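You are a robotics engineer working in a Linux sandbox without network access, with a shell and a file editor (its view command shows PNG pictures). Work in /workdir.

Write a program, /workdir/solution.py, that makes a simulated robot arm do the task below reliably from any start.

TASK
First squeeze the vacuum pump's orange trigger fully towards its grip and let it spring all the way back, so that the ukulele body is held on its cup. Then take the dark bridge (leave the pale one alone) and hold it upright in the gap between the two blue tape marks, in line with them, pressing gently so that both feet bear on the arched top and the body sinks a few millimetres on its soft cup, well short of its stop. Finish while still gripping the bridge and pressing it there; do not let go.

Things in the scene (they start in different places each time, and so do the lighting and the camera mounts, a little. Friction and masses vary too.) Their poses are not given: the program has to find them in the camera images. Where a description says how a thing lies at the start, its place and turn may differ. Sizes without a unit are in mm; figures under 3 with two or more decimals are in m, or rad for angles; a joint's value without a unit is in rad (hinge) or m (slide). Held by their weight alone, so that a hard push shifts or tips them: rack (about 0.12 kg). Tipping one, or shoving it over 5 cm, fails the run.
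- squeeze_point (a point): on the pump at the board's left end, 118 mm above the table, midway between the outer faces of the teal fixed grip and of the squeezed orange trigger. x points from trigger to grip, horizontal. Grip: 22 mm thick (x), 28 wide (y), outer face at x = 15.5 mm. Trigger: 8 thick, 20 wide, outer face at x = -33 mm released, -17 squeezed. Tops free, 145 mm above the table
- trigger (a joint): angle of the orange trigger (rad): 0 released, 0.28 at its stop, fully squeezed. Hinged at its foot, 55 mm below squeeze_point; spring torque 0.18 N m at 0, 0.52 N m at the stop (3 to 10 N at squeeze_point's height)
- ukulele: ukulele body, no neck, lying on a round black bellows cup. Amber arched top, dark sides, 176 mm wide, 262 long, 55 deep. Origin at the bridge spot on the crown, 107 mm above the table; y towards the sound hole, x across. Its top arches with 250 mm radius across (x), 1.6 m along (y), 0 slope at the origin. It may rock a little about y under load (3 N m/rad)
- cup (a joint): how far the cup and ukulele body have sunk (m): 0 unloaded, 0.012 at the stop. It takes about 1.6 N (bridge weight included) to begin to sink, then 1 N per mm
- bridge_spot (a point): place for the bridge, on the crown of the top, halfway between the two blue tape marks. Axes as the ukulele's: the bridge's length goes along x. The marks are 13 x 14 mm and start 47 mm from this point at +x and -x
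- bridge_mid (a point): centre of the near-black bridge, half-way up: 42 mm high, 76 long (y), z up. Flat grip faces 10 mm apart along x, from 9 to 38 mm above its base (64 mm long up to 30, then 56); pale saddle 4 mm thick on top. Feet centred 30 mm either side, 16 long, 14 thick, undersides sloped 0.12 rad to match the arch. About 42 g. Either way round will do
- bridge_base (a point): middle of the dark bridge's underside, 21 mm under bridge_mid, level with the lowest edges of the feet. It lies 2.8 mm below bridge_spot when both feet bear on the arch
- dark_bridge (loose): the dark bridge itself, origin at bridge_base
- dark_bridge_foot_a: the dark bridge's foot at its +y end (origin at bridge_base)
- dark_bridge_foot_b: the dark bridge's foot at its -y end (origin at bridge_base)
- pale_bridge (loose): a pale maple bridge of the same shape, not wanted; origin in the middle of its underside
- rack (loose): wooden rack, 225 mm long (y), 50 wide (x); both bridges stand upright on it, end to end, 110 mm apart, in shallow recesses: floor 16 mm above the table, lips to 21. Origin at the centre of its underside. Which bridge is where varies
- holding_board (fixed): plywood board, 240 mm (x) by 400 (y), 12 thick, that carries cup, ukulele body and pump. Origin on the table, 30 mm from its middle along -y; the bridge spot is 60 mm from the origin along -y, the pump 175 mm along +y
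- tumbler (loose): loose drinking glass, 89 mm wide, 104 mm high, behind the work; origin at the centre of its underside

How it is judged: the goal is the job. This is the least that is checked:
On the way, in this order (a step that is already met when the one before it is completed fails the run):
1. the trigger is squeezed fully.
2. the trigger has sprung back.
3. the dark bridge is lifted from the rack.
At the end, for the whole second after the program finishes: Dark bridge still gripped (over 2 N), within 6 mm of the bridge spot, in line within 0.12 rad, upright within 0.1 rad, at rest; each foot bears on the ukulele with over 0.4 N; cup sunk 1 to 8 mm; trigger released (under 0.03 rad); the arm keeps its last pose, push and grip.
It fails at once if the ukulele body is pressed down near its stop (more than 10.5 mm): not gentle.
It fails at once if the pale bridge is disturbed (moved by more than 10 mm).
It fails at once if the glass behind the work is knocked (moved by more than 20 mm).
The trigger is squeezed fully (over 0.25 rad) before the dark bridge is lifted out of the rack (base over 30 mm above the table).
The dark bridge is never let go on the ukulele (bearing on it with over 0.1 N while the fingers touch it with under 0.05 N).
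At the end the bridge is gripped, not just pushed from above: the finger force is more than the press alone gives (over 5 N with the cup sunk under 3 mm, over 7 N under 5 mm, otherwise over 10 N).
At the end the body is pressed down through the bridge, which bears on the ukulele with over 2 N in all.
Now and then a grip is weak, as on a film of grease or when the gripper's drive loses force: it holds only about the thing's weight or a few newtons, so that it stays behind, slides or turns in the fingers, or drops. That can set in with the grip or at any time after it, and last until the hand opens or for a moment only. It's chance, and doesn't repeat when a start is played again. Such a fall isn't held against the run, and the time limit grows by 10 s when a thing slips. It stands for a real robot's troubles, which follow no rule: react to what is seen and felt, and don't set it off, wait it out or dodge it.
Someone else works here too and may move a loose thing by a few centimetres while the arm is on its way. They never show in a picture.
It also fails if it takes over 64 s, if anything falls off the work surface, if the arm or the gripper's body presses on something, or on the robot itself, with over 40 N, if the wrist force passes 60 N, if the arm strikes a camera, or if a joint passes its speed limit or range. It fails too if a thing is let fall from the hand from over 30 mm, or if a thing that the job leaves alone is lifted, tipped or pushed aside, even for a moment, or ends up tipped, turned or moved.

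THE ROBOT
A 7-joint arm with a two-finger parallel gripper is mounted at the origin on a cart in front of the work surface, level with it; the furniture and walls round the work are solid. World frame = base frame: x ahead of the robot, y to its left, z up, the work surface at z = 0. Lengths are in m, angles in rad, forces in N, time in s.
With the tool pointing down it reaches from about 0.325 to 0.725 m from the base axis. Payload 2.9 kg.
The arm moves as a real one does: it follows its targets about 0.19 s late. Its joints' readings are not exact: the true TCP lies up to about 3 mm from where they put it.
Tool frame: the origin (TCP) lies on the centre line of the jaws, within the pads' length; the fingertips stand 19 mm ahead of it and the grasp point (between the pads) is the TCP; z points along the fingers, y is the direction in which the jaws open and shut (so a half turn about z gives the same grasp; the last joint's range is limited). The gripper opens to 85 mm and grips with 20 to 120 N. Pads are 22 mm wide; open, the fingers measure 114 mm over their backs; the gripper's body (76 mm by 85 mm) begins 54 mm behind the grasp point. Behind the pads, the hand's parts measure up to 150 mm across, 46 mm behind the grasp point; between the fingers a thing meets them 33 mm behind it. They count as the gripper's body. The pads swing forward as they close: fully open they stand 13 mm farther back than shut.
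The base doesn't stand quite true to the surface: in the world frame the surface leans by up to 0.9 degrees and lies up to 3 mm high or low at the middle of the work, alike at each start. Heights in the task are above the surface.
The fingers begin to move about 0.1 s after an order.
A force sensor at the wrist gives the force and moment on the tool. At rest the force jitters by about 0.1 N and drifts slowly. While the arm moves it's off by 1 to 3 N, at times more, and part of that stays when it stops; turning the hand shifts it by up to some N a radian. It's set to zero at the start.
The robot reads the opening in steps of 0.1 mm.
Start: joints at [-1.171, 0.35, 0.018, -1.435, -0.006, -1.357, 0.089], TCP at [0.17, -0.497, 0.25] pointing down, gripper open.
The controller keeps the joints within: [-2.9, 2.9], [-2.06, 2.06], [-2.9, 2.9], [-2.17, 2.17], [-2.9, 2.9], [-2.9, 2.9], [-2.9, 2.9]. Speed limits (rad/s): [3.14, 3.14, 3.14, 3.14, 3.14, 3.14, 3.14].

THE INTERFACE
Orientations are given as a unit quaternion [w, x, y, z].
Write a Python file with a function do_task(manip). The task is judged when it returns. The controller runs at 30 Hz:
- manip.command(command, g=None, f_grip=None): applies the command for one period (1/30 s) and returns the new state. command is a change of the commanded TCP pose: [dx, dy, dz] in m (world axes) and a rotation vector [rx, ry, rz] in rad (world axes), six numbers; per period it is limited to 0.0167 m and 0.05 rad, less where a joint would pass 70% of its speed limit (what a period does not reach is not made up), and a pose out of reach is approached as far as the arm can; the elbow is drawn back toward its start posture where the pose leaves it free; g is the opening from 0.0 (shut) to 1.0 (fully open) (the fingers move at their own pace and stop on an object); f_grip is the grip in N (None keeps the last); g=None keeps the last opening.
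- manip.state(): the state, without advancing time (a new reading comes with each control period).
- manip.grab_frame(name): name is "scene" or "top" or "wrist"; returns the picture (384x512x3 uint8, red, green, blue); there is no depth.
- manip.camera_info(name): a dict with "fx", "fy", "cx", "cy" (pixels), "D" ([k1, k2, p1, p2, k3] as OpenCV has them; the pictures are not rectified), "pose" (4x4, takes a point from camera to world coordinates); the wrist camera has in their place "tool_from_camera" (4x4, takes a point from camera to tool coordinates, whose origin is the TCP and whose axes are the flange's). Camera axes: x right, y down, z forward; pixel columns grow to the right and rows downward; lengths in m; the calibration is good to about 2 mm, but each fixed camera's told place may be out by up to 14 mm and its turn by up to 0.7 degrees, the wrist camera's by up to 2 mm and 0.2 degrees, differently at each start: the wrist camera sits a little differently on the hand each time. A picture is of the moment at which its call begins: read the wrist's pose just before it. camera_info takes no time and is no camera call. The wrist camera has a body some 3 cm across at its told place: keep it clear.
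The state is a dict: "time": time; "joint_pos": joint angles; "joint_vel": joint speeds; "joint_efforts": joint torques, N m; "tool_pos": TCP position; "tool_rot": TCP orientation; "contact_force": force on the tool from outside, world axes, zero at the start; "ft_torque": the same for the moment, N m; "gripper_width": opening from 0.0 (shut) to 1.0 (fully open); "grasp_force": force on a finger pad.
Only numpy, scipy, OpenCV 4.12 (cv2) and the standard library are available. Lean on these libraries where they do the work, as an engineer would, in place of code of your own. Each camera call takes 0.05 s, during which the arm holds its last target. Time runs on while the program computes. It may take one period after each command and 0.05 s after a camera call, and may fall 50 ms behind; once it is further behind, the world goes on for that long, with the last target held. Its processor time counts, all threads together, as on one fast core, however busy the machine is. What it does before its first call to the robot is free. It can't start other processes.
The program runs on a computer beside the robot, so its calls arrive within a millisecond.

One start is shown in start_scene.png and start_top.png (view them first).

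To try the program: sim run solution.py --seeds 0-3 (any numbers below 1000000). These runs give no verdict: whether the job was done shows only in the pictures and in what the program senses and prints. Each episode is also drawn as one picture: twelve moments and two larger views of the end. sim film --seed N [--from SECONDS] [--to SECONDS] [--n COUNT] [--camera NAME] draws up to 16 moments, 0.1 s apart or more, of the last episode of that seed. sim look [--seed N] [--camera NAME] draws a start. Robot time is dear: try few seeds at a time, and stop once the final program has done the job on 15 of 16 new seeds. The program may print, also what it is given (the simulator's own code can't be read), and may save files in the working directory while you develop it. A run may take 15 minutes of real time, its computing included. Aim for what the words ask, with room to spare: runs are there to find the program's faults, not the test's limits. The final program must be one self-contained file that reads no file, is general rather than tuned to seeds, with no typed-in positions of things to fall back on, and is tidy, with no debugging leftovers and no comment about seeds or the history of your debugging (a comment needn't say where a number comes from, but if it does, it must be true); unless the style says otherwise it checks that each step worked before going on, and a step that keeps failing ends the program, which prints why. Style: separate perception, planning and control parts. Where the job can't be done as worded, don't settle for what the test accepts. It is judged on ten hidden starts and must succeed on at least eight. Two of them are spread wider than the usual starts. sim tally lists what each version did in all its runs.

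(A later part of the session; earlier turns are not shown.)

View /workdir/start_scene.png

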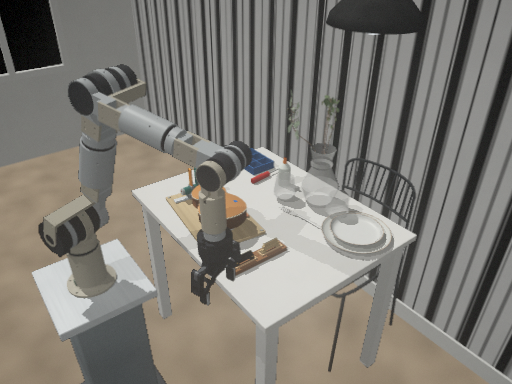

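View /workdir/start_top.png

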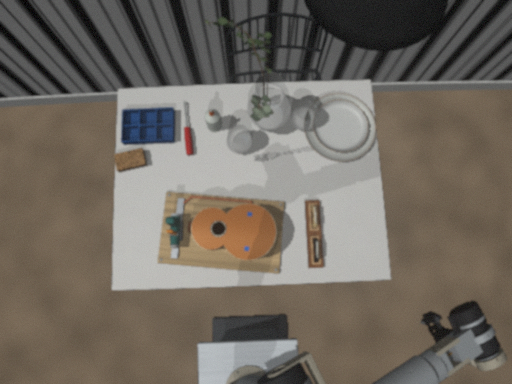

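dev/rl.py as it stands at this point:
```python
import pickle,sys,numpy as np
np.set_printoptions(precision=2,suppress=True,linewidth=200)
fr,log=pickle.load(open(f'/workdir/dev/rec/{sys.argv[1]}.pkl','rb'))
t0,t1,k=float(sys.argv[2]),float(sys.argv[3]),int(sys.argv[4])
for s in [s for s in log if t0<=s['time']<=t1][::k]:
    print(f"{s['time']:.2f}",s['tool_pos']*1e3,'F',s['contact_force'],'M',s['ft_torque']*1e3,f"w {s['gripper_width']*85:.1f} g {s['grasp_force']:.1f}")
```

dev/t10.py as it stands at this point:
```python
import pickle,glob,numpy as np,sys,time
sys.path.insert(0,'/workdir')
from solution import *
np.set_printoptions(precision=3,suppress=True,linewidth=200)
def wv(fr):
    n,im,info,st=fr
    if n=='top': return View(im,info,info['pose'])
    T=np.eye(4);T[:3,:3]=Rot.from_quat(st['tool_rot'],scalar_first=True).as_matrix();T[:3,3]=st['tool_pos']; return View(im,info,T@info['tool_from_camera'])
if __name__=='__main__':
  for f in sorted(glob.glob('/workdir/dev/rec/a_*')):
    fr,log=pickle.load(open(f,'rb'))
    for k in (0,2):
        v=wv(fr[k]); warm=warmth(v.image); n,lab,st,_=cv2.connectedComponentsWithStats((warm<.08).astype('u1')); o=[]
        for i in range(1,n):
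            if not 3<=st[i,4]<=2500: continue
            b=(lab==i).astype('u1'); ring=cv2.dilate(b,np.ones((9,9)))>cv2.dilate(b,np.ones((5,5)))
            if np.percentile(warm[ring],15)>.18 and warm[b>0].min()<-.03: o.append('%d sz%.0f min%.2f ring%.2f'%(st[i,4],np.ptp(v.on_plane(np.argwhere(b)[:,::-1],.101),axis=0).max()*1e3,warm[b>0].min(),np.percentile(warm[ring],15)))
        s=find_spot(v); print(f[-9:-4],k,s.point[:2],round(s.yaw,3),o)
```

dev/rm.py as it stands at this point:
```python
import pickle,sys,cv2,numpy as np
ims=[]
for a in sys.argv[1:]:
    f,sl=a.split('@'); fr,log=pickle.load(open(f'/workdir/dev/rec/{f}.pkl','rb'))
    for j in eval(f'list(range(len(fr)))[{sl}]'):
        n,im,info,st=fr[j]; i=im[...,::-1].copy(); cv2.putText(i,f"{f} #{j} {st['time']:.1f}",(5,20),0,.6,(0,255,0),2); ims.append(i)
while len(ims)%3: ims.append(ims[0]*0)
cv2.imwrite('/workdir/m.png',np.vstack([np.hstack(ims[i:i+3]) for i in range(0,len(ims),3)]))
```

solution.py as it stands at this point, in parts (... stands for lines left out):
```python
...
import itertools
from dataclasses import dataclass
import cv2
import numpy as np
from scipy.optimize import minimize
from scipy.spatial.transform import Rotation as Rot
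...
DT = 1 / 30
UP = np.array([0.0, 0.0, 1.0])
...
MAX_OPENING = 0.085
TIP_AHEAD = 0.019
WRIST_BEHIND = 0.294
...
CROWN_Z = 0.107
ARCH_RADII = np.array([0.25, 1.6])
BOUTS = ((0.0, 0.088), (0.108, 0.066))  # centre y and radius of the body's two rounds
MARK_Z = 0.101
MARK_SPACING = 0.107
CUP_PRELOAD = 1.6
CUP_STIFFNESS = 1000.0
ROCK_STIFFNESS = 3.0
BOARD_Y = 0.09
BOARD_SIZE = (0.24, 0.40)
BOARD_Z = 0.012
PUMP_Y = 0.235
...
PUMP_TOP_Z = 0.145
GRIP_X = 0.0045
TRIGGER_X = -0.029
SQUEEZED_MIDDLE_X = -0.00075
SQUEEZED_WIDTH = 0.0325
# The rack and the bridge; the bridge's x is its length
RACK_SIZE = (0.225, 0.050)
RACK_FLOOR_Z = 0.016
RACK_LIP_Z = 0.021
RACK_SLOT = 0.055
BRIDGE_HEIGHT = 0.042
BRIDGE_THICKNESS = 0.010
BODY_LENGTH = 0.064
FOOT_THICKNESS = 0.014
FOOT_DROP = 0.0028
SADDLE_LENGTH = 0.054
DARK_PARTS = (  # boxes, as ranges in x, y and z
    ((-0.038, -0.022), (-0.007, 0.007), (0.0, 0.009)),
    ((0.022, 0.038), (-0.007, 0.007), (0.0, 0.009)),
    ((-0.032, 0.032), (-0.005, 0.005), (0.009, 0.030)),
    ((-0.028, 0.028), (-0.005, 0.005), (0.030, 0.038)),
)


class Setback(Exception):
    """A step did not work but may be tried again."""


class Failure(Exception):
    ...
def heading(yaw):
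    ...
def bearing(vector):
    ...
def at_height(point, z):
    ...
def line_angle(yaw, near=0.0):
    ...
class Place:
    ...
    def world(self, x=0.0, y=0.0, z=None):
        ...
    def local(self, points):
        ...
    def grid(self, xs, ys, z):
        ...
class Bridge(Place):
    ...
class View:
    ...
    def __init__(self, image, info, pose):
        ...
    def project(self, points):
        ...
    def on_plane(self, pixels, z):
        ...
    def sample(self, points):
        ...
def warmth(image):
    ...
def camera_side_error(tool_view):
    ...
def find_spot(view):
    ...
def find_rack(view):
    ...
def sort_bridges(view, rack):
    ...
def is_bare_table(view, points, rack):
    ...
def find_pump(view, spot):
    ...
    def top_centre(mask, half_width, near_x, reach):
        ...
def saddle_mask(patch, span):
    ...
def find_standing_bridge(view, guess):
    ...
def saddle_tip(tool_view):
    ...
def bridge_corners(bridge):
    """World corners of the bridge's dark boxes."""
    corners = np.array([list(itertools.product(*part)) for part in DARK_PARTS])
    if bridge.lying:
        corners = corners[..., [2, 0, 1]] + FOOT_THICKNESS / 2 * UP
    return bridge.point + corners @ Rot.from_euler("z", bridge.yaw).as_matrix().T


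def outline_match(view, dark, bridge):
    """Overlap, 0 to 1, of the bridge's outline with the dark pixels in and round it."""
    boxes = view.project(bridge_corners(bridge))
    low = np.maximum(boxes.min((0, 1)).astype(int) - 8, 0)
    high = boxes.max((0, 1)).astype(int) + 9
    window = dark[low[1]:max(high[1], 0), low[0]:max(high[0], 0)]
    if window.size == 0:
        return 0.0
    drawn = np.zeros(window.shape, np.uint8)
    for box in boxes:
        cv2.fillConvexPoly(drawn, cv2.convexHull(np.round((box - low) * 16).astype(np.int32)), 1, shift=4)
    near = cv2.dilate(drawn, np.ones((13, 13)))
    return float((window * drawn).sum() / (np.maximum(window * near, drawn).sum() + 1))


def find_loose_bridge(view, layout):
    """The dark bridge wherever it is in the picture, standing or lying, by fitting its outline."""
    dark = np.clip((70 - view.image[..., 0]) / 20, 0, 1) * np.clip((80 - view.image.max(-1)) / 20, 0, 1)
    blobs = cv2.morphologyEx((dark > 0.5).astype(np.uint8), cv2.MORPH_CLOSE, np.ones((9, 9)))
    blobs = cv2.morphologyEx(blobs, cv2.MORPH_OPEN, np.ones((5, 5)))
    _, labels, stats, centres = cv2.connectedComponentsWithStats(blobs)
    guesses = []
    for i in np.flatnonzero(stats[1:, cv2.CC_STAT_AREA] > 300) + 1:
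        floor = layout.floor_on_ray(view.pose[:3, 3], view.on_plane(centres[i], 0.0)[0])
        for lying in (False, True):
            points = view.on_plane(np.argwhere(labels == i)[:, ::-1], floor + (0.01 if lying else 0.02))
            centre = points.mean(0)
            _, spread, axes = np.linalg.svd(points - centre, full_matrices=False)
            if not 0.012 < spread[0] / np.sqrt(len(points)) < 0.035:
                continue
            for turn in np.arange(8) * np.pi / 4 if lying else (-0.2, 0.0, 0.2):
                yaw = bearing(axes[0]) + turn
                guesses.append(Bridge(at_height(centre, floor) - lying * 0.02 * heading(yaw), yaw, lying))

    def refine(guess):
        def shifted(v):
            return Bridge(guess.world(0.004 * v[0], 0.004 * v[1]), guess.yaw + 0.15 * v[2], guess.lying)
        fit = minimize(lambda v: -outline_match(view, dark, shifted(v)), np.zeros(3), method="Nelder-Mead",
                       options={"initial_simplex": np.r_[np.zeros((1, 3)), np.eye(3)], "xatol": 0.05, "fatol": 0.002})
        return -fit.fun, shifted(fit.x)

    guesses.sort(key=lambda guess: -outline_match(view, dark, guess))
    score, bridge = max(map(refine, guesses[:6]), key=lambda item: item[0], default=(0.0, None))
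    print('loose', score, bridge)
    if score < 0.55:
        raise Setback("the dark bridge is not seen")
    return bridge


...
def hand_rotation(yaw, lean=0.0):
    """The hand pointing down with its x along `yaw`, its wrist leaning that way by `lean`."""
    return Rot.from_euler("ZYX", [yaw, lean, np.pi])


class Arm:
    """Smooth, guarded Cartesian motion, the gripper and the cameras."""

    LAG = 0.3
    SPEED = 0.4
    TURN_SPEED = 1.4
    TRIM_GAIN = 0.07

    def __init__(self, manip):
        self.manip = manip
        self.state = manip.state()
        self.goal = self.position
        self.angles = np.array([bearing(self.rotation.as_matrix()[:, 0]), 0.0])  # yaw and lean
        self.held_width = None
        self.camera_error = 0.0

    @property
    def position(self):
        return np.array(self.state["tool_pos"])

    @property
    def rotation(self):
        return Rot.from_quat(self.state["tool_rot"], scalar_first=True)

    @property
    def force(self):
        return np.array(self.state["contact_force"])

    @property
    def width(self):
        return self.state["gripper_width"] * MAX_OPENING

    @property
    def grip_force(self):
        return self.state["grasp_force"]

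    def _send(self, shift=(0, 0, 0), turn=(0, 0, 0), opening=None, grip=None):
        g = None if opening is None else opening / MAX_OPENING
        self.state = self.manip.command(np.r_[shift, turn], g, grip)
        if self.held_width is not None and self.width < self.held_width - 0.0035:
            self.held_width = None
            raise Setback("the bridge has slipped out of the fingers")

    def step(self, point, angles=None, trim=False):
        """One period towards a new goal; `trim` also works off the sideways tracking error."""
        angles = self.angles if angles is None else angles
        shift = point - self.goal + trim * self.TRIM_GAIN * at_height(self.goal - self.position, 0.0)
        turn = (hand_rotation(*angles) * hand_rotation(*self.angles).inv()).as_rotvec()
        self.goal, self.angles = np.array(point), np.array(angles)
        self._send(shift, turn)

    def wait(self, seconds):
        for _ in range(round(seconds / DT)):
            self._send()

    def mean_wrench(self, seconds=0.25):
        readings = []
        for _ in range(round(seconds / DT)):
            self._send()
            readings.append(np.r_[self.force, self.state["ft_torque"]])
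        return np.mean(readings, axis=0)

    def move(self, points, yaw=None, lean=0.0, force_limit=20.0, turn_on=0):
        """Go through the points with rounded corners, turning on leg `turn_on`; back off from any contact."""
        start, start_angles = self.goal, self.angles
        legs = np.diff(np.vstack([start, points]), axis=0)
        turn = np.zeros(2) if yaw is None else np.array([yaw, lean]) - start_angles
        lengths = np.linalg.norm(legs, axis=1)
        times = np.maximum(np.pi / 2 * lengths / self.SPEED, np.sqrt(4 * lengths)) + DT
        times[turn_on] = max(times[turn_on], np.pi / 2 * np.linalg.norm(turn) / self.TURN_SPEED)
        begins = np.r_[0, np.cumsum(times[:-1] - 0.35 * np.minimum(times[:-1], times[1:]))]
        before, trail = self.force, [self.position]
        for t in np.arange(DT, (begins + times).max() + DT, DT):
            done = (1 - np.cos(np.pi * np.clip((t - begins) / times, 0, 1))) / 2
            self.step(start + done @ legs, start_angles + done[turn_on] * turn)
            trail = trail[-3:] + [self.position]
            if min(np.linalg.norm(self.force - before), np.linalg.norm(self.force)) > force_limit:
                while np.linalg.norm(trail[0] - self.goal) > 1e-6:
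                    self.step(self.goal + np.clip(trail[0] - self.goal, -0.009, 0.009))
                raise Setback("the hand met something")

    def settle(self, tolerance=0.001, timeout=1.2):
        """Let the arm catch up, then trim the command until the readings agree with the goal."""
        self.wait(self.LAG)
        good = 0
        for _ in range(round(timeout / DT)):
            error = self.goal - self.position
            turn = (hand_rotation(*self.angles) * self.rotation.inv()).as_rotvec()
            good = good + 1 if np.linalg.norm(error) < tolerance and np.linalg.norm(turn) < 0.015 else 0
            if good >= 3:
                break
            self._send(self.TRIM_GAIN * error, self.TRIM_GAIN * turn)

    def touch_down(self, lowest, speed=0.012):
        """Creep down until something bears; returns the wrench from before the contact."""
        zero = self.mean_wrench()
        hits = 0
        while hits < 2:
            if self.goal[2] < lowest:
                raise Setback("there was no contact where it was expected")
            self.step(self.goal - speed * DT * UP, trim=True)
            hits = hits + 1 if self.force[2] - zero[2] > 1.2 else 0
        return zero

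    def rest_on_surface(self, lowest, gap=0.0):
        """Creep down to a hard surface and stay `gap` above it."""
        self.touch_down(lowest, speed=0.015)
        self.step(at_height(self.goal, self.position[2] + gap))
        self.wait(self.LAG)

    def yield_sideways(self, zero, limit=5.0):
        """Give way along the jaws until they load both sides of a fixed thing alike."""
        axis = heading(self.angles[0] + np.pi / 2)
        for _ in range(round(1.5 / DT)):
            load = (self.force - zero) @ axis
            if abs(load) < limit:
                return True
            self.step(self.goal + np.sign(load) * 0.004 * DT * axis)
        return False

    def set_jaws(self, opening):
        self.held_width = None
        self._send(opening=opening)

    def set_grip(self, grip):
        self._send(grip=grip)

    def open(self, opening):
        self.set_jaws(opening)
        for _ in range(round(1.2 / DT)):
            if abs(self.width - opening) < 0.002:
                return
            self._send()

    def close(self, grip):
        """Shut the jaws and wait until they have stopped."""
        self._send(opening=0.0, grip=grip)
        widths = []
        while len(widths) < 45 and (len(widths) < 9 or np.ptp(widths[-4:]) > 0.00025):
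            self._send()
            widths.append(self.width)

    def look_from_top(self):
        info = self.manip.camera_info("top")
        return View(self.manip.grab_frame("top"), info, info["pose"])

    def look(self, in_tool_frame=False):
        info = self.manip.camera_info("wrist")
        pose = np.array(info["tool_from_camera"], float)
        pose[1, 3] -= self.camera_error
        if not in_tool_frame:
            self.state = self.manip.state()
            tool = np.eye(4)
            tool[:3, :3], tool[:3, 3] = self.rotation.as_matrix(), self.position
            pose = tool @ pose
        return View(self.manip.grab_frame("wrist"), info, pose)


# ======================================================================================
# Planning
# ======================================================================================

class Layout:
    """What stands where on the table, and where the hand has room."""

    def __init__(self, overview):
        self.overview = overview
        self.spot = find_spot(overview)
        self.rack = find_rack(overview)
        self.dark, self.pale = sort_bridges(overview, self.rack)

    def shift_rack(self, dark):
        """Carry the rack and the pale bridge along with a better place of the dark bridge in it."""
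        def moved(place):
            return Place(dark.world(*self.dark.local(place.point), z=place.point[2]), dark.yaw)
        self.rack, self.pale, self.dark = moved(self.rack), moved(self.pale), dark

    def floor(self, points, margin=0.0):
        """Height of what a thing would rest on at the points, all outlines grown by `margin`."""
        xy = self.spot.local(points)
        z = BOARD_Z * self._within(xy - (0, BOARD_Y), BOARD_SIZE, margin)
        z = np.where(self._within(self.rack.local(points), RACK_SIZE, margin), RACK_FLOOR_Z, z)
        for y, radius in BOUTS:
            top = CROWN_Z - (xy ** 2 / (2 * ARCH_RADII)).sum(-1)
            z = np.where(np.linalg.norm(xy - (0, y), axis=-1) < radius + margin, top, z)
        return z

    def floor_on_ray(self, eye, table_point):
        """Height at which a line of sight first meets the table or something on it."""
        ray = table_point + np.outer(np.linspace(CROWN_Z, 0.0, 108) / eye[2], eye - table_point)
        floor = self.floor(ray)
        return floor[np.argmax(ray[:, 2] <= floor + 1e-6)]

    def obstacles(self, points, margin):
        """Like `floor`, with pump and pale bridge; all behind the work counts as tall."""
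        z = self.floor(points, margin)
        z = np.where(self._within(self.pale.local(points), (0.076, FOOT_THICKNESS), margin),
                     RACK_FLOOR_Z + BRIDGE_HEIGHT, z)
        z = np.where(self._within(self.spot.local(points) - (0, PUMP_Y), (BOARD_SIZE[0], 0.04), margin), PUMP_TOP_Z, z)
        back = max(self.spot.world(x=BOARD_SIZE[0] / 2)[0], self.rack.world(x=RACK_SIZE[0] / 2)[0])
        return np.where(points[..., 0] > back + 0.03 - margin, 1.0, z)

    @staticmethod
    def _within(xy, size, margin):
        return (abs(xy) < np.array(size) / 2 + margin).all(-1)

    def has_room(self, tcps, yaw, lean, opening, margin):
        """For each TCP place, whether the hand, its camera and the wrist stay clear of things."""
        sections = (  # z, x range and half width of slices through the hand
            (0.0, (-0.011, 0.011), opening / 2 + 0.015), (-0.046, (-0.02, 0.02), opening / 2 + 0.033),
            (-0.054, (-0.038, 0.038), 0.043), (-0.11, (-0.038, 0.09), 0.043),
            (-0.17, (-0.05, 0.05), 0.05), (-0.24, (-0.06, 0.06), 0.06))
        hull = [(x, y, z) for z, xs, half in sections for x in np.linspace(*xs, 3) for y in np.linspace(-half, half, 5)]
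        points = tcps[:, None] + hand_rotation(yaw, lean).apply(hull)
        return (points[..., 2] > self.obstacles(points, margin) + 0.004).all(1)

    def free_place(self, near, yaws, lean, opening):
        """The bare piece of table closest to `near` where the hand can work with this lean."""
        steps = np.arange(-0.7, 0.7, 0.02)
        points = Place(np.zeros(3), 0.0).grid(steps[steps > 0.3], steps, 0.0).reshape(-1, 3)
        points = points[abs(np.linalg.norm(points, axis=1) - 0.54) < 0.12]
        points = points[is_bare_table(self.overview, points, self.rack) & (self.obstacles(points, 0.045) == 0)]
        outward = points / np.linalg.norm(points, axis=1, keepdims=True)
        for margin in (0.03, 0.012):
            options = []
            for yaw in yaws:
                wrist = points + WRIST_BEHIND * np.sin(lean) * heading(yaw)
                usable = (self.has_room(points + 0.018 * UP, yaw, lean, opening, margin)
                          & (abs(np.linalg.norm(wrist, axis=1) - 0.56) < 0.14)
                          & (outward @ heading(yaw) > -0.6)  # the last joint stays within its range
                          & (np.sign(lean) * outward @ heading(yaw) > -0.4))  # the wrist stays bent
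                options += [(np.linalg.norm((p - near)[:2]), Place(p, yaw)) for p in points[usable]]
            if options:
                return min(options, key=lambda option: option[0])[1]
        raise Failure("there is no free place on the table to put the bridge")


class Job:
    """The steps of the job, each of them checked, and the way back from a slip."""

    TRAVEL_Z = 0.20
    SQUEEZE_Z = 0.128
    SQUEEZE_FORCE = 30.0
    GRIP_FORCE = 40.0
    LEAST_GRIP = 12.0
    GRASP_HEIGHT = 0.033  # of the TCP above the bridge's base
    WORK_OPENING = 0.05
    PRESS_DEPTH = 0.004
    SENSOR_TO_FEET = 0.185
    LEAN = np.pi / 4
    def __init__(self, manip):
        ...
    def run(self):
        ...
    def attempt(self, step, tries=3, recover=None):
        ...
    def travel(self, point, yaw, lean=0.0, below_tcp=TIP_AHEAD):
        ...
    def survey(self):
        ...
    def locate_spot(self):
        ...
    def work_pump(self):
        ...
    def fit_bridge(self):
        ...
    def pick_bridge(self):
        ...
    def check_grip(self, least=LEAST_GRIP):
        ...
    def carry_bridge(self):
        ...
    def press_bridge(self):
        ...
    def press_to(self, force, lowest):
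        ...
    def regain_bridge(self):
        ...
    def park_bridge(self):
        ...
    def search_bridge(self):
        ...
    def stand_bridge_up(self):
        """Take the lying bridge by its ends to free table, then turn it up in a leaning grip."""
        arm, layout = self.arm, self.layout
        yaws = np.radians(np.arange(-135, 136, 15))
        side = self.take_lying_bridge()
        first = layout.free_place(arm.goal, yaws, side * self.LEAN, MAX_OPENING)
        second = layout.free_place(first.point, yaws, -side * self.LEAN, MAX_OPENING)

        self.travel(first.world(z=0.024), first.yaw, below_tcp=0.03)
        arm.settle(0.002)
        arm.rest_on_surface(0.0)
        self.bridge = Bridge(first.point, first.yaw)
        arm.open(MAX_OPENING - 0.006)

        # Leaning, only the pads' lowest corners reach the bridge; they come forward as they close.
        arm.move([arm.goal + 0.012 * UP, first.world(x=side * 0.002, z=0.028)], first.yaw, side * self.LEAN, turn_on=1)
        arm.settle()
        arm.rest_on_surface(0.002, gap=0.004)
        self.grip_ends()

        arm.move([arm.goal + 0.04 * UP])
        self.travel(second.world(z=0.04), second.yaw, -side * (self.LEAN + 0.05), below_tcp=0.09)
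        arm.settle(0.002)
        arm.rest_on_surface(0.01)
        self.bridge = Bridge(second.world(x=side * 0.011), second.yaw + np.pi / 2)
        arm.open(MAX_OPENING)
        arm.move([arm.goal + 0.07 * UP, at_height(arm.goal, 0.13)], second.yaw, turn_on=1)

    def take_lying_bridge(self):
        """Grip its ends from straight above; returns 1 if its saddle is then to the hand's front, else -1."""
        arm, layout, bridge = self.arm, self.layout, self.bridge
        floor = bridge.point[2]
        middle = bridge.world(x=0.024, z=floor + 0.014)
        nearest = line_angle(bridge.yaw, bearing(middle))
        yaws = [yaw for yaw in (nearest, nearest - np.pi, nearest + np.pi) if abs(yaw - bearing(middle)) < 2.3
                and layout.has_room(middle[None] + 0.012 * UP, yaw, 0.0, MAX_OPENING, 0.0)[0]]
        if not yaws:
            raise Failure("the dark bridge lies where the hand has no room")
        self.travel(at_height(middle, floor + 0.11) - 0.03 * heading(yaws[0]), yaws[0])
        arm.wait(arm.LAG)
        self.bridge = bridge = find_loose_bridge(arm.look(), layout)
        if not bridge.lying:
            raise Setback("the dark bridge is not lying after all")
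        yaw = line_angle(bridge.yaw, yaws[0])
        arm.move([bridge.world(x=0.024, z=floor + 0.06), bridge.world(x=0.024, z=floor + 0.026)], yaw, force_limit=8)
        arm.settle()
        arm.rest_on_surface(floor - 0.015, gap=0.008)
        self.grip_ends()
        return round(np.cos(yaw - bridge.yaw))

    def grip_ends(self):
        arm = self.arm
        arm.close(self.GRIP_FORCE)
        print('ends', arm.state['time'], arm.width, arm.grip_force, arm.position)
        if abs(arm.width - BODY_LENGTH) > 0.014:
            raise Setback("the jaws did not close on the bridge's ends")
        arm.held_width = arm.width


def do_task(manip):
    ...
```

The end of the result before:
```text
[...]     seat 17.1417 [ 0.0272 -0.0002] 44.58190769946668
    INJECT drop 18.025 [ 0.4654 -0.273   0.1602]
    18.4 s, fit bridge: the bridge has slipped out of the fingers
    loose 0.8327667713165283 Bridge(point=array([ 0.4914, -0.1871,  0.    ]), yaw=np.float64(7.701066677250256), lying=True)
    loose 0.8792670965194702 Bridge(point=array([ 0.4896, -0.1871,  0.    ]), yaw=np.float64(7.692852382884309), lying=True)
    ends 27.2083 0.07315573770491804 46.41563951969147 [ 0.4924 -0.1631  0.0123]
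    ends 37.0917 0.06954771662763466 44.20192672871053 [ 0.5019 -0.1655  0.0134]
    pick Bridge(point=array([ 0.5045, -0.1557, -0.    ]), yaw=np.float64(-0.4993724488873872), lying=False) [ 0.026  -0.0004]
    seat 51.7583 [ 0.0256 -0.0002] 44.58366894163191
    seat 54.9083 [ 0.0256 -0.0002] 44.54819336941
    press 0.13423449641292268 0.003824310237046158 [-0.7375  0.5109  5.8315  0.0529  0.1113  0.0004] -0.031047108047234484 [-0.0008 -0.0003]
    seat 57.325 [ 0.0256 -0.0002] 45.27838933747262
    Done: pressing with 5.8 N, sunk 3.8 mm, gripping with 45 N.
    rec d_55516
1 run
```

```bash
cd /workdir; sim film --seed 7 --from 18 --to 50 --n 16; python3 dev/rm.py d_34411@11:16 d_55516@11:15; python3 dev/rl.py d_55516 24 50 8
```

View /workdir/m.png

```text
picture: /workdir/pics/part_0_7.png
24.01 [ 493.4  -164.67   34.06] F [-0.23 -0.39 -0.73] M [-1.86  9.48 -7.81] w 85.0 g 0.0
24.27 [ 494.21 -162.94   28.08] F [ 0.19 -0.19  0.16] M [-9.89 -2.73  1.61] w 85.0 g 0.0
24.54 [ 493.83 -163.39   26.95] F [-0.01 -0.63 -0.05] M [-26.86  -7.14  -0.63] w 85.0 g 0.0
24.81 [ 493.29 -163.78   25.84] F [ 0.03 -0.42  0.06] M [-15.54  -7.73  -0.55] w 85.0 g 0.0
25.07 [ 493.19 -163.85   25.01] F [-0.12 -0.67  0.12] M [-15.03   4.32  -1.16] w 85.0 g 0.0
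25.34 [ 494.15 -163.83   23.8 ] F [ 0.31 -0.15  0.58] M [-16.73  -0.9    3.56] w 85.0 g 0.0
25.61 [ 493.6  -163.57   19.05] F [ 0.11 -0.73  0.41] M [-10.17 -14.53 -10.44] w 85.0 g 0.0
25.88 [ 493.31 -163.44   14.63] F [ 0.1  -0.17 -0.19] M [-9.54  0.86 -0.24] w 85.0 g 0.0
26.14 [ 493.33 -163.41   10.55] F [-0.06 -0.44 -0.15] M [-9.8  12.91 -6.58] w 85.0 g 0.0
26.41 [ 493.4  -163.42    6.55] F [-0.24 -0.16  0.2 ] M [-15.71  -3.04   3.22] w 85.0 g 0.0
26.68 [ 493.34 -163.84    5.12] F [-0.59 -0.02  6.4 ] M [  20.43 -165.42   -4.81] w 85.0 g 3.3
26.94 [ 491.37 -162.99    9.71] F [ 0.   -0.5  -0.27] M [ -2.74 -11.61  -2.22] w 85.0 g 0.0
27.21 [ 492.43 -163.1    12.3 ] F [-0.02 -0.47 -0.42] M [-14.87   6.19   2.62] w 73.2 g 46.4
27.52 [ 492.38 -163.18   20.14] F [-0.05  0.11 -1.07] M [-19.73   0.21  -7.76] w 73.2 g 46.4
27.79 [ 493.96 -163.51   45.94] F [ 0.05 -0.79  0.12] M [-11.14  -3.28   1.79] w 73.2 g 46.4
28.06 [ 494.91 -163.55   50.74] F [-0.15 -0.19 -0.1 ] M [-8.15  7.74 -2.77] w 73.2 g 46.4
28.32 [ 497.52 -163.91   52.47] F [ 0.15 -0.1  -0.25] M [-11.99  -3.37   2.45] w 73.2 g 46.4
28.59 [ 497.53 -163.56   52.49] F [-0.28  0.94 -1.2 ] M [-1.59  3.5  -4.67] w 73.2 g 46.4
28.86 [ 497.89 -163.2    52.49] F [-0.72  0.05 -0.53] M [-1.06 16.9  13.14] w 73.2 g 46.4
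29.12 [ 498.68 -162.85   52.54] F [-0.55  0.35 -0.07] M [ 5.01 14.91  5.32] w 73.2 g 46.4
29.39 [ 499.88 -162.53   52.57] F [-0.24  0.04  0.1 ] M [ 0.09 38.76  9.78] w 73.2 g 46.4
29.66 [ 500.09 -164.77   52.57] F [-1.51 -0.3  -0.29] M [17.73 25.64 19.76] w 73.2 g 46.4
29.93 [ 500.45 -165.4    52.53] F [-1.21  0.01 -0.49] M [ 2.53 27.08  6.78] w 73.2 g 46.4
30.19 [ 501.05 -165.1    52.52] F [-0.9  0.1 -0.4] M [-7.33 21.61 11.92] w 73.2 g 46.4
30.46 [ 501.23 -164.97   52.61] F [-1.37  0.12 -0.03] M [-8.14 44.39 34.96] w 73.2 g 46.4
30.73 [ 499.78 -165.18   52.02] F [-1.81 -0.11  0.78] M [-18.95  51.56  20.29] w 73.2 g 46.4
30.99 [ 500.95 -161.61   30.93] F [-1.54 -0.22 -1.09] M [-4.57 54.25 20.42] w 73.2 g 46.4
31.26 [ 498.5  -159.72   24.2 ] F [-1.29 -0.19 -0.33] M [-5.37 18.77 17.93] w 73.2 g 46.4
31.52 [ 498.83 -159.66   23.73] F [-1.13 -0.2  -0.54] M [-15.54  21.69   8.61] w 73.2 g 46.4
31.79 [ 499.99 -159.96   22.54] F [-1.2  -0.15 -0.29] M [-16.11  31.64   3.86] w 73.2 g 46.4
32.06 [ 500.54 -159.51   18.82] F [-1.35 -0.23 -0.11] M [-8.   32.78 15.62] w 73.2 g 46.4
32.33 [ 501.6  -156.79   14.81] F [-1.52  0.15 -0.36] M [-3.31 36.03 43.17] w 73.2 g 46.4
32.59 [ 501.01 -160.13   12.38] F [-2.43  1.56  9.28] M [220.24 -75.89  49.87] w 73.2 g 47.4
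32.86 [ 500.86 -160.63   12.63] F [-1.25  0.27  1.31] M [ 27.64 -30.9   26.66] w 73.2 g 46.6
33.12 [ 499.05 -162.74   12.59] F [-1.51 -0.18 -0.19] M [-6.73 33.6  19.04] w 79.0 g 0.0
33.39 [ 497.53 -162.88   18.63] F [-1.   -0.97 -0.51] M [-54.74  69.25  24.03] w 79.0 g 0.0
33.66 [ 500.34 -159.12   23.48] F [-1.91  0.14 -0.49] M [-107.27   88.56   29.88] w 79.0 g 0.0
33.92 [ 494.32 -169.99   24.28] F [-1.48  0.36 -1.18] M [-292.03  184.7    25.83] w 79.0 g 0.0
34.19 [ 492.73 -172.45   25.02] F [-2.01 -0.84 -0.22] M [-399.03  245.09   29.68] w 79.0 g 0.0
34.46 [ 497.06 -166.3    28.14] F [-1.37 -0.71 -0.56] M [-414.54  242.79   27.94] w 79.0 g 0.0
34.73 [ 498.76 -162.85   28.44] F [-1.58 -0.15 -0.35] M [-411.25  245.78   24.84] w 79.0 g 0.0
34.99 [ 499.   -161.52   27.94] F [-1.71 -0.66 -0.35] M [-404.96  248.17   15.  ] w 79.0 g 0.0
35.26 [ 499.16 -161.53   27.54] F [-1.35 -0.66 -0.41] M [-408.91  244.53   20.1 ] w 79.0 g 0.0
35.52 [ 498.89 -161.43   24.12] F [-1.49 -0.53 -0.28] M [-404.51  260.82   22.61] w 79.0 g 0.0
35.79 [ 498.61 -161.19   20.35] F [-1.6  -0.29 -0.37] M [-416.69  245.42   23.11] w 79.0 g 0.0
36.06 [ 499.05 -161.8    16.19] F [-1.82 -0.33 -0.61] M [-405.91  242.2    24.1 ] w 79.0 g 0.0
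36.33 [ 499.2  -161.98   12.11] F [-1.43 -0.49 -0.15] M [-399.24  246.26   29.85] w 79.0 g 0.0
36.59 [ 499.25 -162.01   11.28] F [-3.93 -1.36  7.62] M [ 101.38 -235.86  118.85] w 79.0 g 3.9
36.86 [ 499.3  -161.91   11.45] F [-2.6  -0.99  4.93] M [ -71.59 -105.93   61.23] w 79.0 g 2.5
37.12 [ 501.87 -165.54   13.39] F [-1.17 -5.75 10.1 ] M [-141.82 -659.71 -481.79] w 69.5 g 44.1
37.39 [ 499.86 -162.57   22.76] F [-1.62  0.2  -1.31] M [-467.01  279.76   24.85] w 68.4 g 45.0
37.66 [ 498.76 -161.     50.47] F [-1.9  -0.41 -0.45] M [-454.5   270.18   18.67] w 68.3 g 44.9
37.92 [ 498.84 -161.66   79.31] F [-1.49 -0.43  0.26] M [-443.34  264.77   25.74] w 68.3 g 44.9
38.19 [ 500.32 -162.9   107.82] F [-1.52  0.09 -0.04] M [-453.96  282.51   26.98] w 68.3 g 44.9
38.46 [ 499.81 -162.45  110.37] F [-1.51 -0.63 -0.8 ] M [-413.47  293.19   32.07] w 68.3 g 44.9
38.73 [ 500.4  -161.7   110.76] F [-1.03 -0.59 -0.22] M [-336.76  332.36    6.65] w 68.3 g 44.9
38.99 [ 500.4  -160.86  110.5 ] F [-1.59 -0.27 -0.29] M [-225.98  340.55   15.91] w 68.3 g 45.0
39.26 [ 499.33 -157.31  109.4 ] F [-0.71 -0.76  0.17] M [-158.33  263.05  -19.86] w 68.3 g 45.0
39.52 [ 500.42 -148.73  110.57] F [-0.83 -0.22 -0.66] M [-48.73 230.46  17.07] w 68.3 g 45.0
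39.79 [ 501.37 -147.98  110.58] F [-0.79 -0.41 -0.26] M [ 10.12 106.38  13.03] w 68.3 g 45.0
40.06 [ 502.42 -148.43  111.15] F [-0.31  0.4   0.25] M [19.7  -1.58  5.  ] w 68.3 g 45.0
40.33 [ 502.39 -150.37  111.73] F [ 0.22 -0.67 -0.07] M [-131.76 -101.68  -19.23] w 68.3 g 45.1
40.59 [ 502.55 -150.58  112.05] F [-0.04 -0.31 -1.08] M [-268.23  -88.81   -8.29] w 68.3 g 45.1
40.86 [ 504.36 -154.72  113.67] F [ 1.3  -0.27 -1.01] M [-355.67  -69.56  -38.71] w 68.3 g 45.1
41.12 [ 501.42 -156.97  109.94] F [ 0.39 -0.91 -0.34] M [-444.02   49.3   -23.37] w 68.3 g 45.1
41.39 [ 501.56 -157.19  110.26] F [-0.08 -1.11 -0.48] M [-484.02  165.3   -17.78] w 68.3 g 45.2
41.66 [ 501.25 -158.05  110.3 ] F [-0.74 -0.75 -0.63] M [-496.02  251.04  -28.83] w 68.3 g 45.2
41.92 [ 501.71 -160.54  101.2 ] F [-0.23 -0.9   0.17] M [-432.75  219.7   -38.79] w 68.3 g 45.2
42.19 [ 500.47 -160.46   57.05] F [-0.12 -1.44 -0.54] M [-516.1   285.17   -9.88] w 68.3 g 45.2
42.46 [ 501.3  -159.92   42.  ] F [-0.42 -0.85 -0.56] M [-481.56  285.94  -13.51] w 68.3 g 45.2
42.73 [ 500.26 -160.     39.63] F [-0.21 -0.91 -0.48] M [-487.46  288.    -23.32] w 68.3 g 45.2
42.99 [ 499.74 -159.82   38.02] F [-0.36 -1.13 -0.56] M [-484.78  286.33  -31.06] w 68.3 g 45.2
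43.26 [ 500.25 -160.48   36.42] F [-0.16 -0.93 -0.65] M [-479.15  288.31  -17.89] w 68.3 g 45.2
43.52 [ 498.82 -162.89   32.12] F [-0.06 -0.92 -0.43] M [-450.19  263.08  -13.98] w 68.3 g 45.2
43.79 [ 500.11 -159.42   27.9 ] F [ 0.15 -0.63 -0.27] M [-470.12  282.82  -16.3 ] w 68.3 g 45.2
44.06 [ 500.61 -159.05   24.86] F [-2.08 -1.26  6.81] M [ 236.44 -219.89  157.23] w 68.3 g 50.3
44.33 [ 500.78 -159.08   24.71] F [-1.17 -1.91  8.25] M [ 285.32 -432.02   -3.42] w 68.3 g 53.3
44.59 [ 499.79 -158.4    22.93] F [-0.35 -0.95 -0.2 ] M [-445.54  260.34   -1.48] w 84.2 g 0.0
44.86 [ 499.87 -159.45   29.98] F [-0.25 -0.65 -0.65] M [-475.01  267.11  -24.84] w 85.0 g 0.0
45.12 [ 498.49 -159.45   71.81] F [-0.32 -1.9  -0.46] M [-472.19  272.75  -15.54] w 85.0 g 0.0
45.39 [ 495.75 -157.3    96.77] F [-0.67 -1.36  0.39] M [-387.34  199.33  -17.39] w 85.0 g 0.0
45.66 [ 494.59 -154.9   110.45] F [ 0.01 -2.6   0.19] M [-241.22  120.62  -16.72] w 85.0 g 0.0
45.92 [ 500.19 -146.72  124.02] F [ 0.34 -0.86  0.19] M [-65.88  15.02  -4.09] w 85.0 g 0.0
46.19 [ 500.85 -152.95  130.83] F [ 0.04 -0.47  0.22] M [-35.72   1.42  -4.41] w 63.6 g 0.0
46.46 [ 499.77 -159.17  130.3 ] F [ 0.34 -0.71  0.37] M [-32.58  -7.1   -9.85] w 50.0 g 0.0
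46.73 [ 495.26 -156.06  128.46] F [-0.14 -1.09  0.04] M [-25.12  -3.47 -11.77] w 50.0 g 0.0
46.99 [ 490.81 -150.63  128.52] F [-0.59 -0.74 -0.39] M [ -5.61  -2.9  -10.22] w 50.0 g 0.0
47.26 [ 486.18 -145.04  128.64] F [-0.01  0.05  0.3 ] M [-16.1    4.46  -1.36] w 50.0 g 0.0
47.52 [ 482.4  -140.45  128.74] F [ 0.04  0.23 -0.46] M [ 0.66  2.21 11.35] w 50.0 g 0.0
47.79 [ 480.48 -138.2   127.96] F [-0.5   0.19 -0.32] M [-5.55 -2.69 11.87] w 50.0 g 0.0
48.06 [ 480.26 -136.16  115.54] F [-0.29  0.13 -0.62] M [-7.92 11.57 10.02] w 50.0 g 0.0
48.38 [ 479.56 -135.17  110.12] F [-0.38  0.25 -0.06] M [ 3.94  5.95 15.44] w 50.0 g 0.0
48.64 [ 485.67 -138.1    97.35] F [-0.5   0.38 -0.02] M [11.24 -1.95  1.64] w 50.0 g 0.0
48.91 [ 501.41 -151.63   77.34] F [-0.19 -0.22 -0.55] M [-2.96 -7.16 -0.02] w 50.0 g 0.0
49.23 [ 503.5  -156.83   75.09] F [-0.39 -0.28 -0.05] M [-42.5   18.44   3.73] w 50.0 g 0.0
49.49 [ 507.46 -155.7    65.8 ] F [ 0.02 -0.46  0.94] M [ -4.52 -40.72  -0.76] w 50.0 g 0.0
49.76 [ 505.64 -154.86   37.77] F [-0.01  0.28 -0.28] M [ 1.16 -6.51  7.25] w 50.0 g 0.0
```

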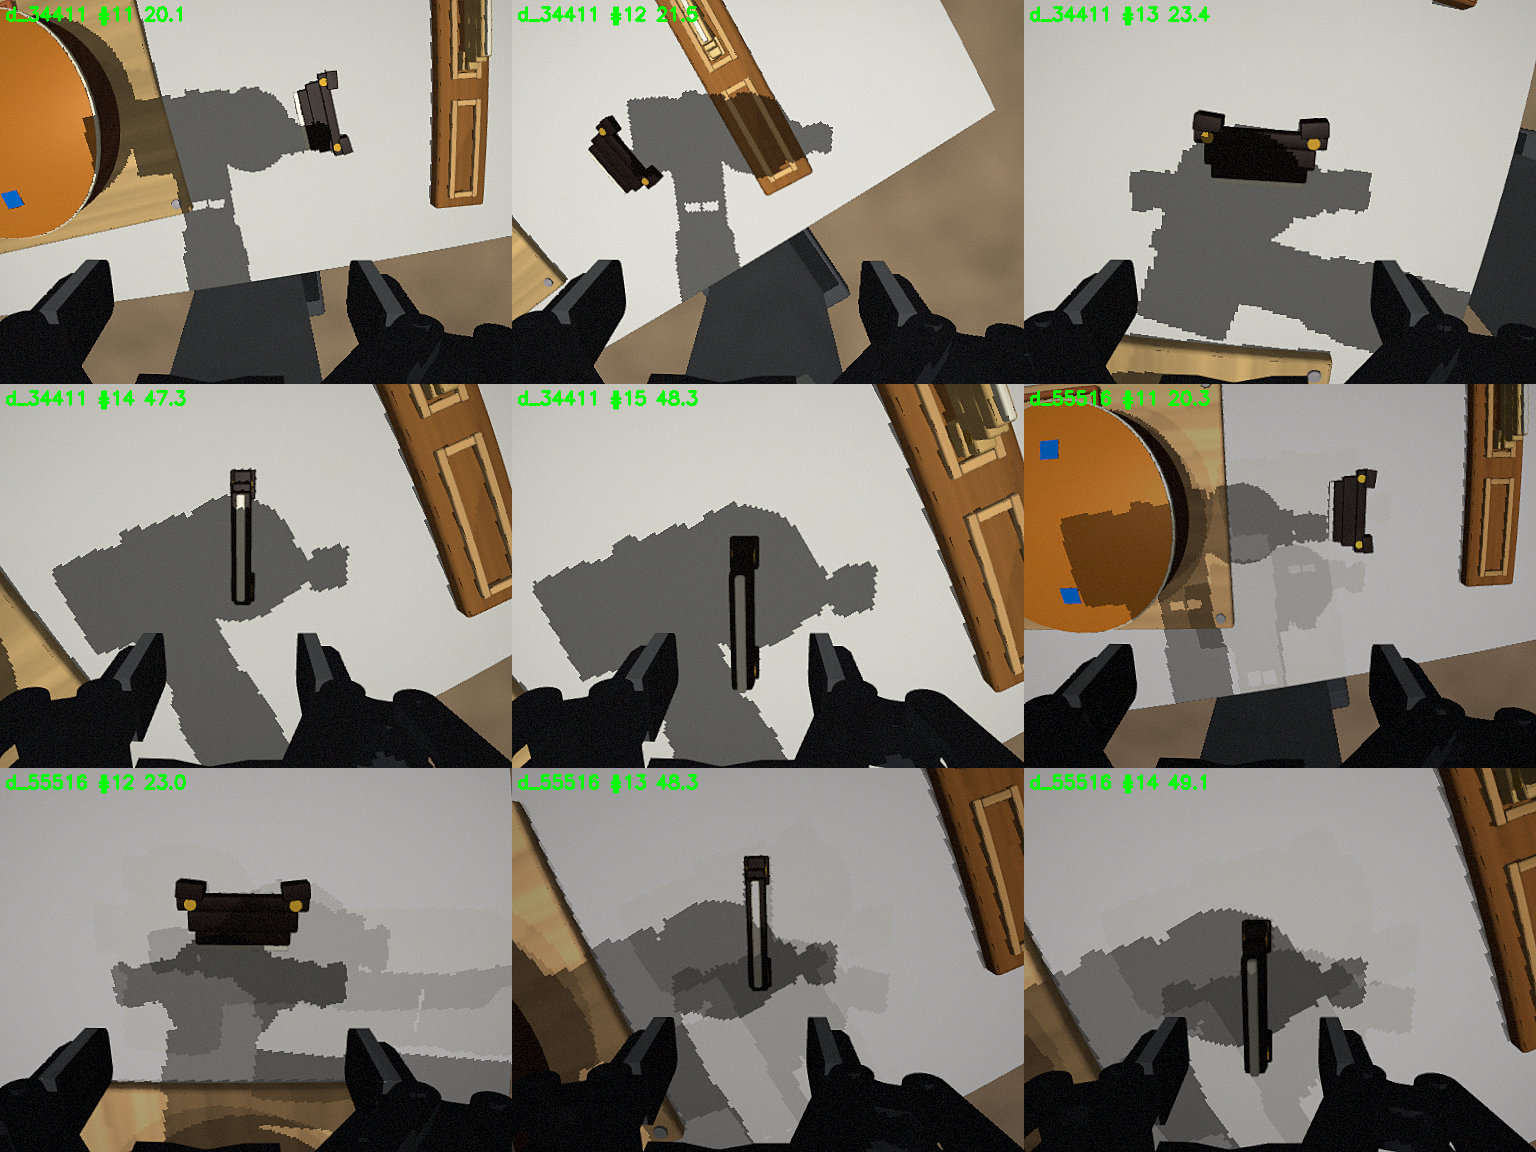

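```bash
cd /workdir; cat > dev/t11.py <<'E'
import sys; sys.path.insert(0,'/workdir/dev')
from t10 import *
fr,log=pickle.load(open('/workdir/dev/rec/d_55516.pkl','rb')); v=wv(fr[12])
b=Bridge(np.array([.4896,-.1871,0]),7.69285,True)
xs=np.arange(-.01,.05,.0001); ys=np.arange(-.05,.05,.0001)
p=(255*(v.sample(b.grid(xs,ys,.012))/255)**.5).astype('u1')[...,::-1].copy()
for k in range(0,600,100): cv2.line(p,(0,k),(999,k),(0,255,0),1)
for k in range(0,1000,100): cv2.line(p,(k,0),(k,599),(0,255,0),1)
cv2.imwrite('/workdir/m.png',p)
fr,log=pickle.load(open('/workdir/dev/rec/d_34411.pkl','rb')); v=wv(fr[11]); print(v.image[105,305:330:4],v.image[120,230],v.image[50,280])
E
python3 dev/t11.py
```

View /workdir/m.png

```text
[[67.174 60.143 55.423]
 [45.281 39.623 36.888]
 [73.087 65.794 61.654]
 [72.504 63.677 60.576]
 [73.042 64.285 60.349]
 [58.396 50.703 46.38 ]
 [66.614 59.532 54.202]] [94.212 94.365 90.784] [208.378 206.102 198.471]
```

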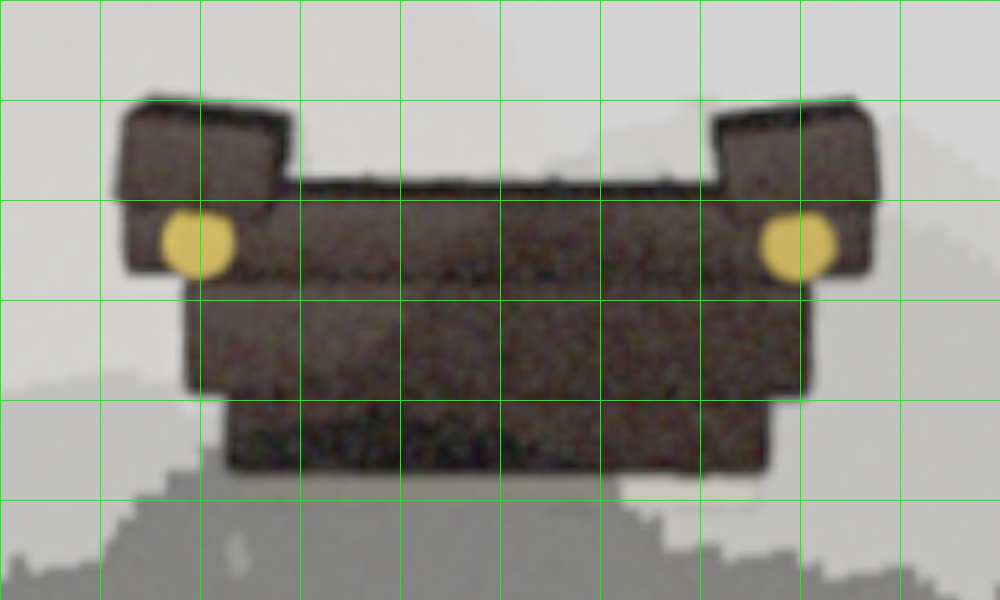

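```bash
cd /workdir; python3 - <<'E'
s=open('solution.py').read()
def rep(a,b):
    global s
    assert s.count(a)==1,(s.count(a),a); s=s.replace(a,b)
rep("BODY_LENGTH = 0.064\n","BRIDGE_LENGTH = 0.076\n")
rep("    ((-0.032, 0.032), (-0.005, 0.005), (0.009, 0.030)),\n","    ((-0.038, 0.038), (-0.005, 0.005), (0.009, 0.018)),\n    ((-0.032, 0.032), (-0.005, 0.005), (0.018, 0.030)),\n")
rep("(0.076, FOOT_THICKNESS)","(BRIDGE_LENGTH, FOOT_THICKNESS)")
a=s.index("def find_loose_bridge"); b=s.index("# =====",a)
s=s[:a]+'''def outline_guesses(view, dark, layout):
    """Ways the bridge might stand or lie to make the dark blobs of about its size."""
    blobs = cv2.morphologyEx((dark > 0.5).astype(np.uint8), cv2.MORPH_CLOSE, np.ones((5, 5)))
    blobs = cv2.morphologyEx(blobs, cv2.MORPH_OPEN, np.ones((3, 3)))
    _, labels, stats, centres = cv2.connectedComponentsWithStats(blobs)
    for i in np.flatnonzero(stats[1:, cv2.CC_STAT_AREA] > 300) + 1:
        floor = layout.floor_on_ray(view.pose[:3, 3], view.on_plane(centres[i], 0.0)[0])
        pixels = np.argwhere(labels == i)[::5, ::-1]
        for lying in (False, True):
            points = view.on_plane(pixels, floor + (0.01 if lying else 0.02))
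            centre = points.mean(0)
            _, spread, axes = np.linalg.svd(points - centre, full_matrices=False)
            if 0.012 < spread[0] / np.sqrt(len(points)) < 0.035:
                for turn in np.arange(8) * np.pi / 4 if lying else (-0.2, 0.0, 0.2):
                    yaw = bearing(axes[0]) + turn
                    yield Bridge(at_height(centre, floor) - lying * 0.02 * heading(yaw), yaw, lying)


def find_loose_bridge(view, layout):
    """The dark bridge wherever it is in the picture, standing or lying, by fitting its outline."""
    def refine(dark, guess):
        def shifted(v):
            return Bridge(guess.world(0.004 * v[0], 0.004 * v[1]), guess.yaw + 0.15 * v[2], guess.lying)
        fit = minimize(lambda v: -outline_match(view, dark, shifted(v)), np.zeros(3), method="Nelder-Mead",
                       options={"initial_simplex": np.r_[np.zeros((1, 3)), np.eye(3)], "xatol": 0.05, "fatol": 0.002})
        return -fit.fun, shifted(fit.x)

    fits = []
    for level in (35, 55, 82):  # how dark it looks depends on the light
        dark = np.clip((level - view.image.max(-1)) / 12 + 0.5, 0, 1)
        guesses = sorted(outline_guesses(view, dark, layout), key=lambda guess: -outline_match(view, dark, guess))
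        fits += [refine(dark, guess) for guess in guesses[:3]]
    score, bridge = max(fits, key=lambda fit: fit[0], default=(0.0, None))
    print('loose', score, bridge)
    if score < 0.65:
        raise Setback("the dark bridge is not seen")
    return bridge


'''+s[b:]
rep("    for box in boxes:\n        cv2.fillConvexPoly(drawn, cv2.convexHull(np.round((box - low) * 16).astype(np.int32)), 1, shift=4)\n    near = cv2.dilate(drawn, np.ones((13, 13)))\n",
"""    outlines = [cv2.convexHull(np.round((box - low) * 16).astype(np.int32)) for box in boxes]
    for outline in outlines[:-1]:
        cv2.fillConvexPoly(drawn, outline, 1, shift=4)
    if not bridge.lying:
        cv2.fillConvexPoly(drawn, outlines[-1], 0, shift=4)
    near = cv2.dilate(drawn, np.ones((13, 13)))
""")
rep("DARK_PARTS = (  # boxes, as ranges in x, y and z","BRIDGE_PARTS = (  # boxes, as ranges in x, y and z; all are dark but the last, the saddle")
rep("(0.030, 0.038)),\n)","(0.030, 0.038)),\n    ((-0.027, 0.027), (-0.002, 0.002), (0.038, 0.042)),\n)")
rep("in DARK_PARTS","in BRIDGE_PARTS"); rep("World corners of the bridge's dark boxes","World corners of the bridge's boxes")
rep("np.pi / 2 * np.linalg.norm(turn) / self.TURN_SPEED)","np.pi / 2 * np.linalg.norm(turn / self.TURN_SPEEDS))")
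rep("    TURN_SPEED = 1.4\n","    TURN_SPEEDS = np.array([1.5, 1.0])  # of yaw and lean\n")
rep("""self.position[2] + gap))
        self.wait(self.LAG)""","""self.position[2] + gap))
        self.wait(self.LAG if gap == 0 else 2 * self.LAG)""")
a=s.index("        self.travel(first.world(z=0.024)"); b=s.index("    def take_lying_bridge")
s=s[:a]+'''        self.travel(first.world(z=0.018), first.yaw, below_tcp=0.03)
        arm.wait(arm.LAG)
        arm.rest_on_surface(-0.005)
        self.bridge = Bridge(first.point, first.yaw)
        arm.open(MAX_OPENING)

        # Leaning, only the pads' lowest corners reach the bridge; they come forward as they close.
        arm.move([arm.goal + 0.025 * UP, first.world(z=0.04), first.world(z=0.028)],
                 first.yaw, side * self.LEAN, turn_on=1)
        arm.settle()
        arm.rest_on_surface(0.0, gap=0.003)
        self.grip_ends()

        # Lying, the bridge sloped down from its thick feet: hence a little more than a quarter turn.
        self.travel(second.world(z=0.03), second.yaw, -side * (self.LEAN + 0.05), below_tcp=0.05)
        arm.settle(0.002)
        arm.rest_on_surface(0.0)
        self.bridge = Bridge(second.world(x=side * 0.009), second.yaw + np.pi / 2)
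        arm.open(MAX_OPENING)
        arm.move([arm.goal + 0.08 * UP, at_height(arm.goal, 0.12)], second.yaw, turn_on=1)

'''+s[b:]
rep("middle = bridge.world(x=0.024, z=floor + 0.014)","middle = bridge.world(x=self.END_GRASP, z=floor + 0.014)")
rep("""        arm.move([bridge.world(x=0.024, z=floor + 0.06), bridge.world(x=0.024, z=floor + 0.026)], yaw, force_limit=8)
""","""        arm.move([bridge.world(x=self.END_GRASP, z=floor + z) for z in (0.05, 0.026)], yaw, force_limit=8)
""")
rep("gap=0.008","gap=0.004")
rep("abs(arm.width - BODY_LENGTH) > 0.014","abs(arm.width - BRIDGE_LENGTH) > 0.016")
rep("    WORK_OPENING = 0.05\n","    END_GRASP = 0.017  # the same when it is taken by its ends\n    WORK_OPENING = 0.05\n")
open('solution.py','w').write(s)
E
cat > dev/t12.py <<'E'
import sys; sys.path.insert(0,'/workdir/dev')
from t10 import *
for f,ks in (('d_34411',(6,7,11,12,13,14,15)),('d_55516',(6,11,12,13)),('a_55374',(6,7,2)),('a_66722',(6,2))):
    fr,log=pickle.load(open(f'/workdir/dev/rec/{f}.pkl','rb')); L=Layout(wv(fr[0])); L.spot=find_spot(wv(fr[2]))
    for k in ks:
        t=time.time(); print(f,k,end=' ')
        try: find_loose_bridge(wv(fr[k]),L)
        except Setback: pass
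        print('   ',round(time.time()-t,2))
E
python3 dev/t12.py | paste - -
```

```text
d_34411 6 loose 0.883711040019989 Bridge(point=array([ 0.43 , -0.278,  0.016]), yaw=np.float64(3.087222401833713), lying=False)	    0.25
d_34411 7 loose 0.8878130316734314 Bridge(point=array([ 0.429, -0.278,  0.016]), yaw=np.float64(3.0879368540728898), lying=False)	    0.22
d_34411 11 loose 0.84098219871521 Bridge(point=array([ 0.481, -0.174,  0.   ]), yaw=np.float64(1.6605763436389502), lying=True)	    0.23
d_34411 12 loose 0.856229305267334 Bridge(point=array([ 0.479, -0.173,  0.   ]), yaw=np.float64(1.7023822651361231), lying=True)	    0.2
d_34411 13 loose 0.9217216372489929 Bridge(point=array([ 0.48 , -0.174,  0.   ]), yaw=np.float64(1.6619040860205228), lying=True)	    0.24
d_34411 14 loose 0.8445650935173035 Bridge(point=array([ 0.486, -0.155,  0.   ]), yaw=np.float64(2.6122806729187666), lying=False)	    0.22
d_34411 15 loose 0.8864251375198364 Bridge(point=array([ 0.485, -0.155,  0.   ]), yaw=np.float64(2.60431760599489), lying=False)	    0.21
d_55516 6 loose 0.7933850884437561 Bridge(point=array([ 0.457, -0.295,  0.016]), yaw=np.float64(3.020787042535913), lying=False)	    0.22
d_55516 11 loose 0.861301600933075 Bridge(point=array([ 0.491, -0.188,  0.   ]), yaw=np.float64(7.679934640424737), lying=True)	    0.22
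d_55516 12 loose 0.8885047435760498 Bridge(point=array([ 0.49 , -0.187,  0.   ]), yaw=np.float64(7.6825131378113145), lying=True)	    0.26
d_55516 13 loose 0.8458528518676758 Bridge(point=array([ 0.504, -0.156,  0.   ]), yaw=np.float64(2.6475719667601796), lying=False)	    0.31
a_55374 6 loose 0.7233160138130188 Bridge(point=array([0.3  , 0.029, 0.   ]), yaw=np.float64(-0.9607217104784511), lying=True)	    0.27
a_55374 7 loose 0.8387661576271057 Bridge(point=array([ 0.393, -0.194,  0.016]), yaw=np.float64(2.5867155761498233), lying=False)	    0.26
a_55374 2 loose 0.6994866728782654 Bridge(point=array([0.326, 0.05 , 0.   ]), yaw=np.float64(1.6045099630562296), lying=False)	    0.24
a_66722 6 loose 0.7959527373313904 Bridge(point=array([ 0.508, -0.283,  0.016]), yaw=np.float64(3.00783614604622), lying=False)	    0.23
a_66722 2 loose 0.0 None	    0.06
```

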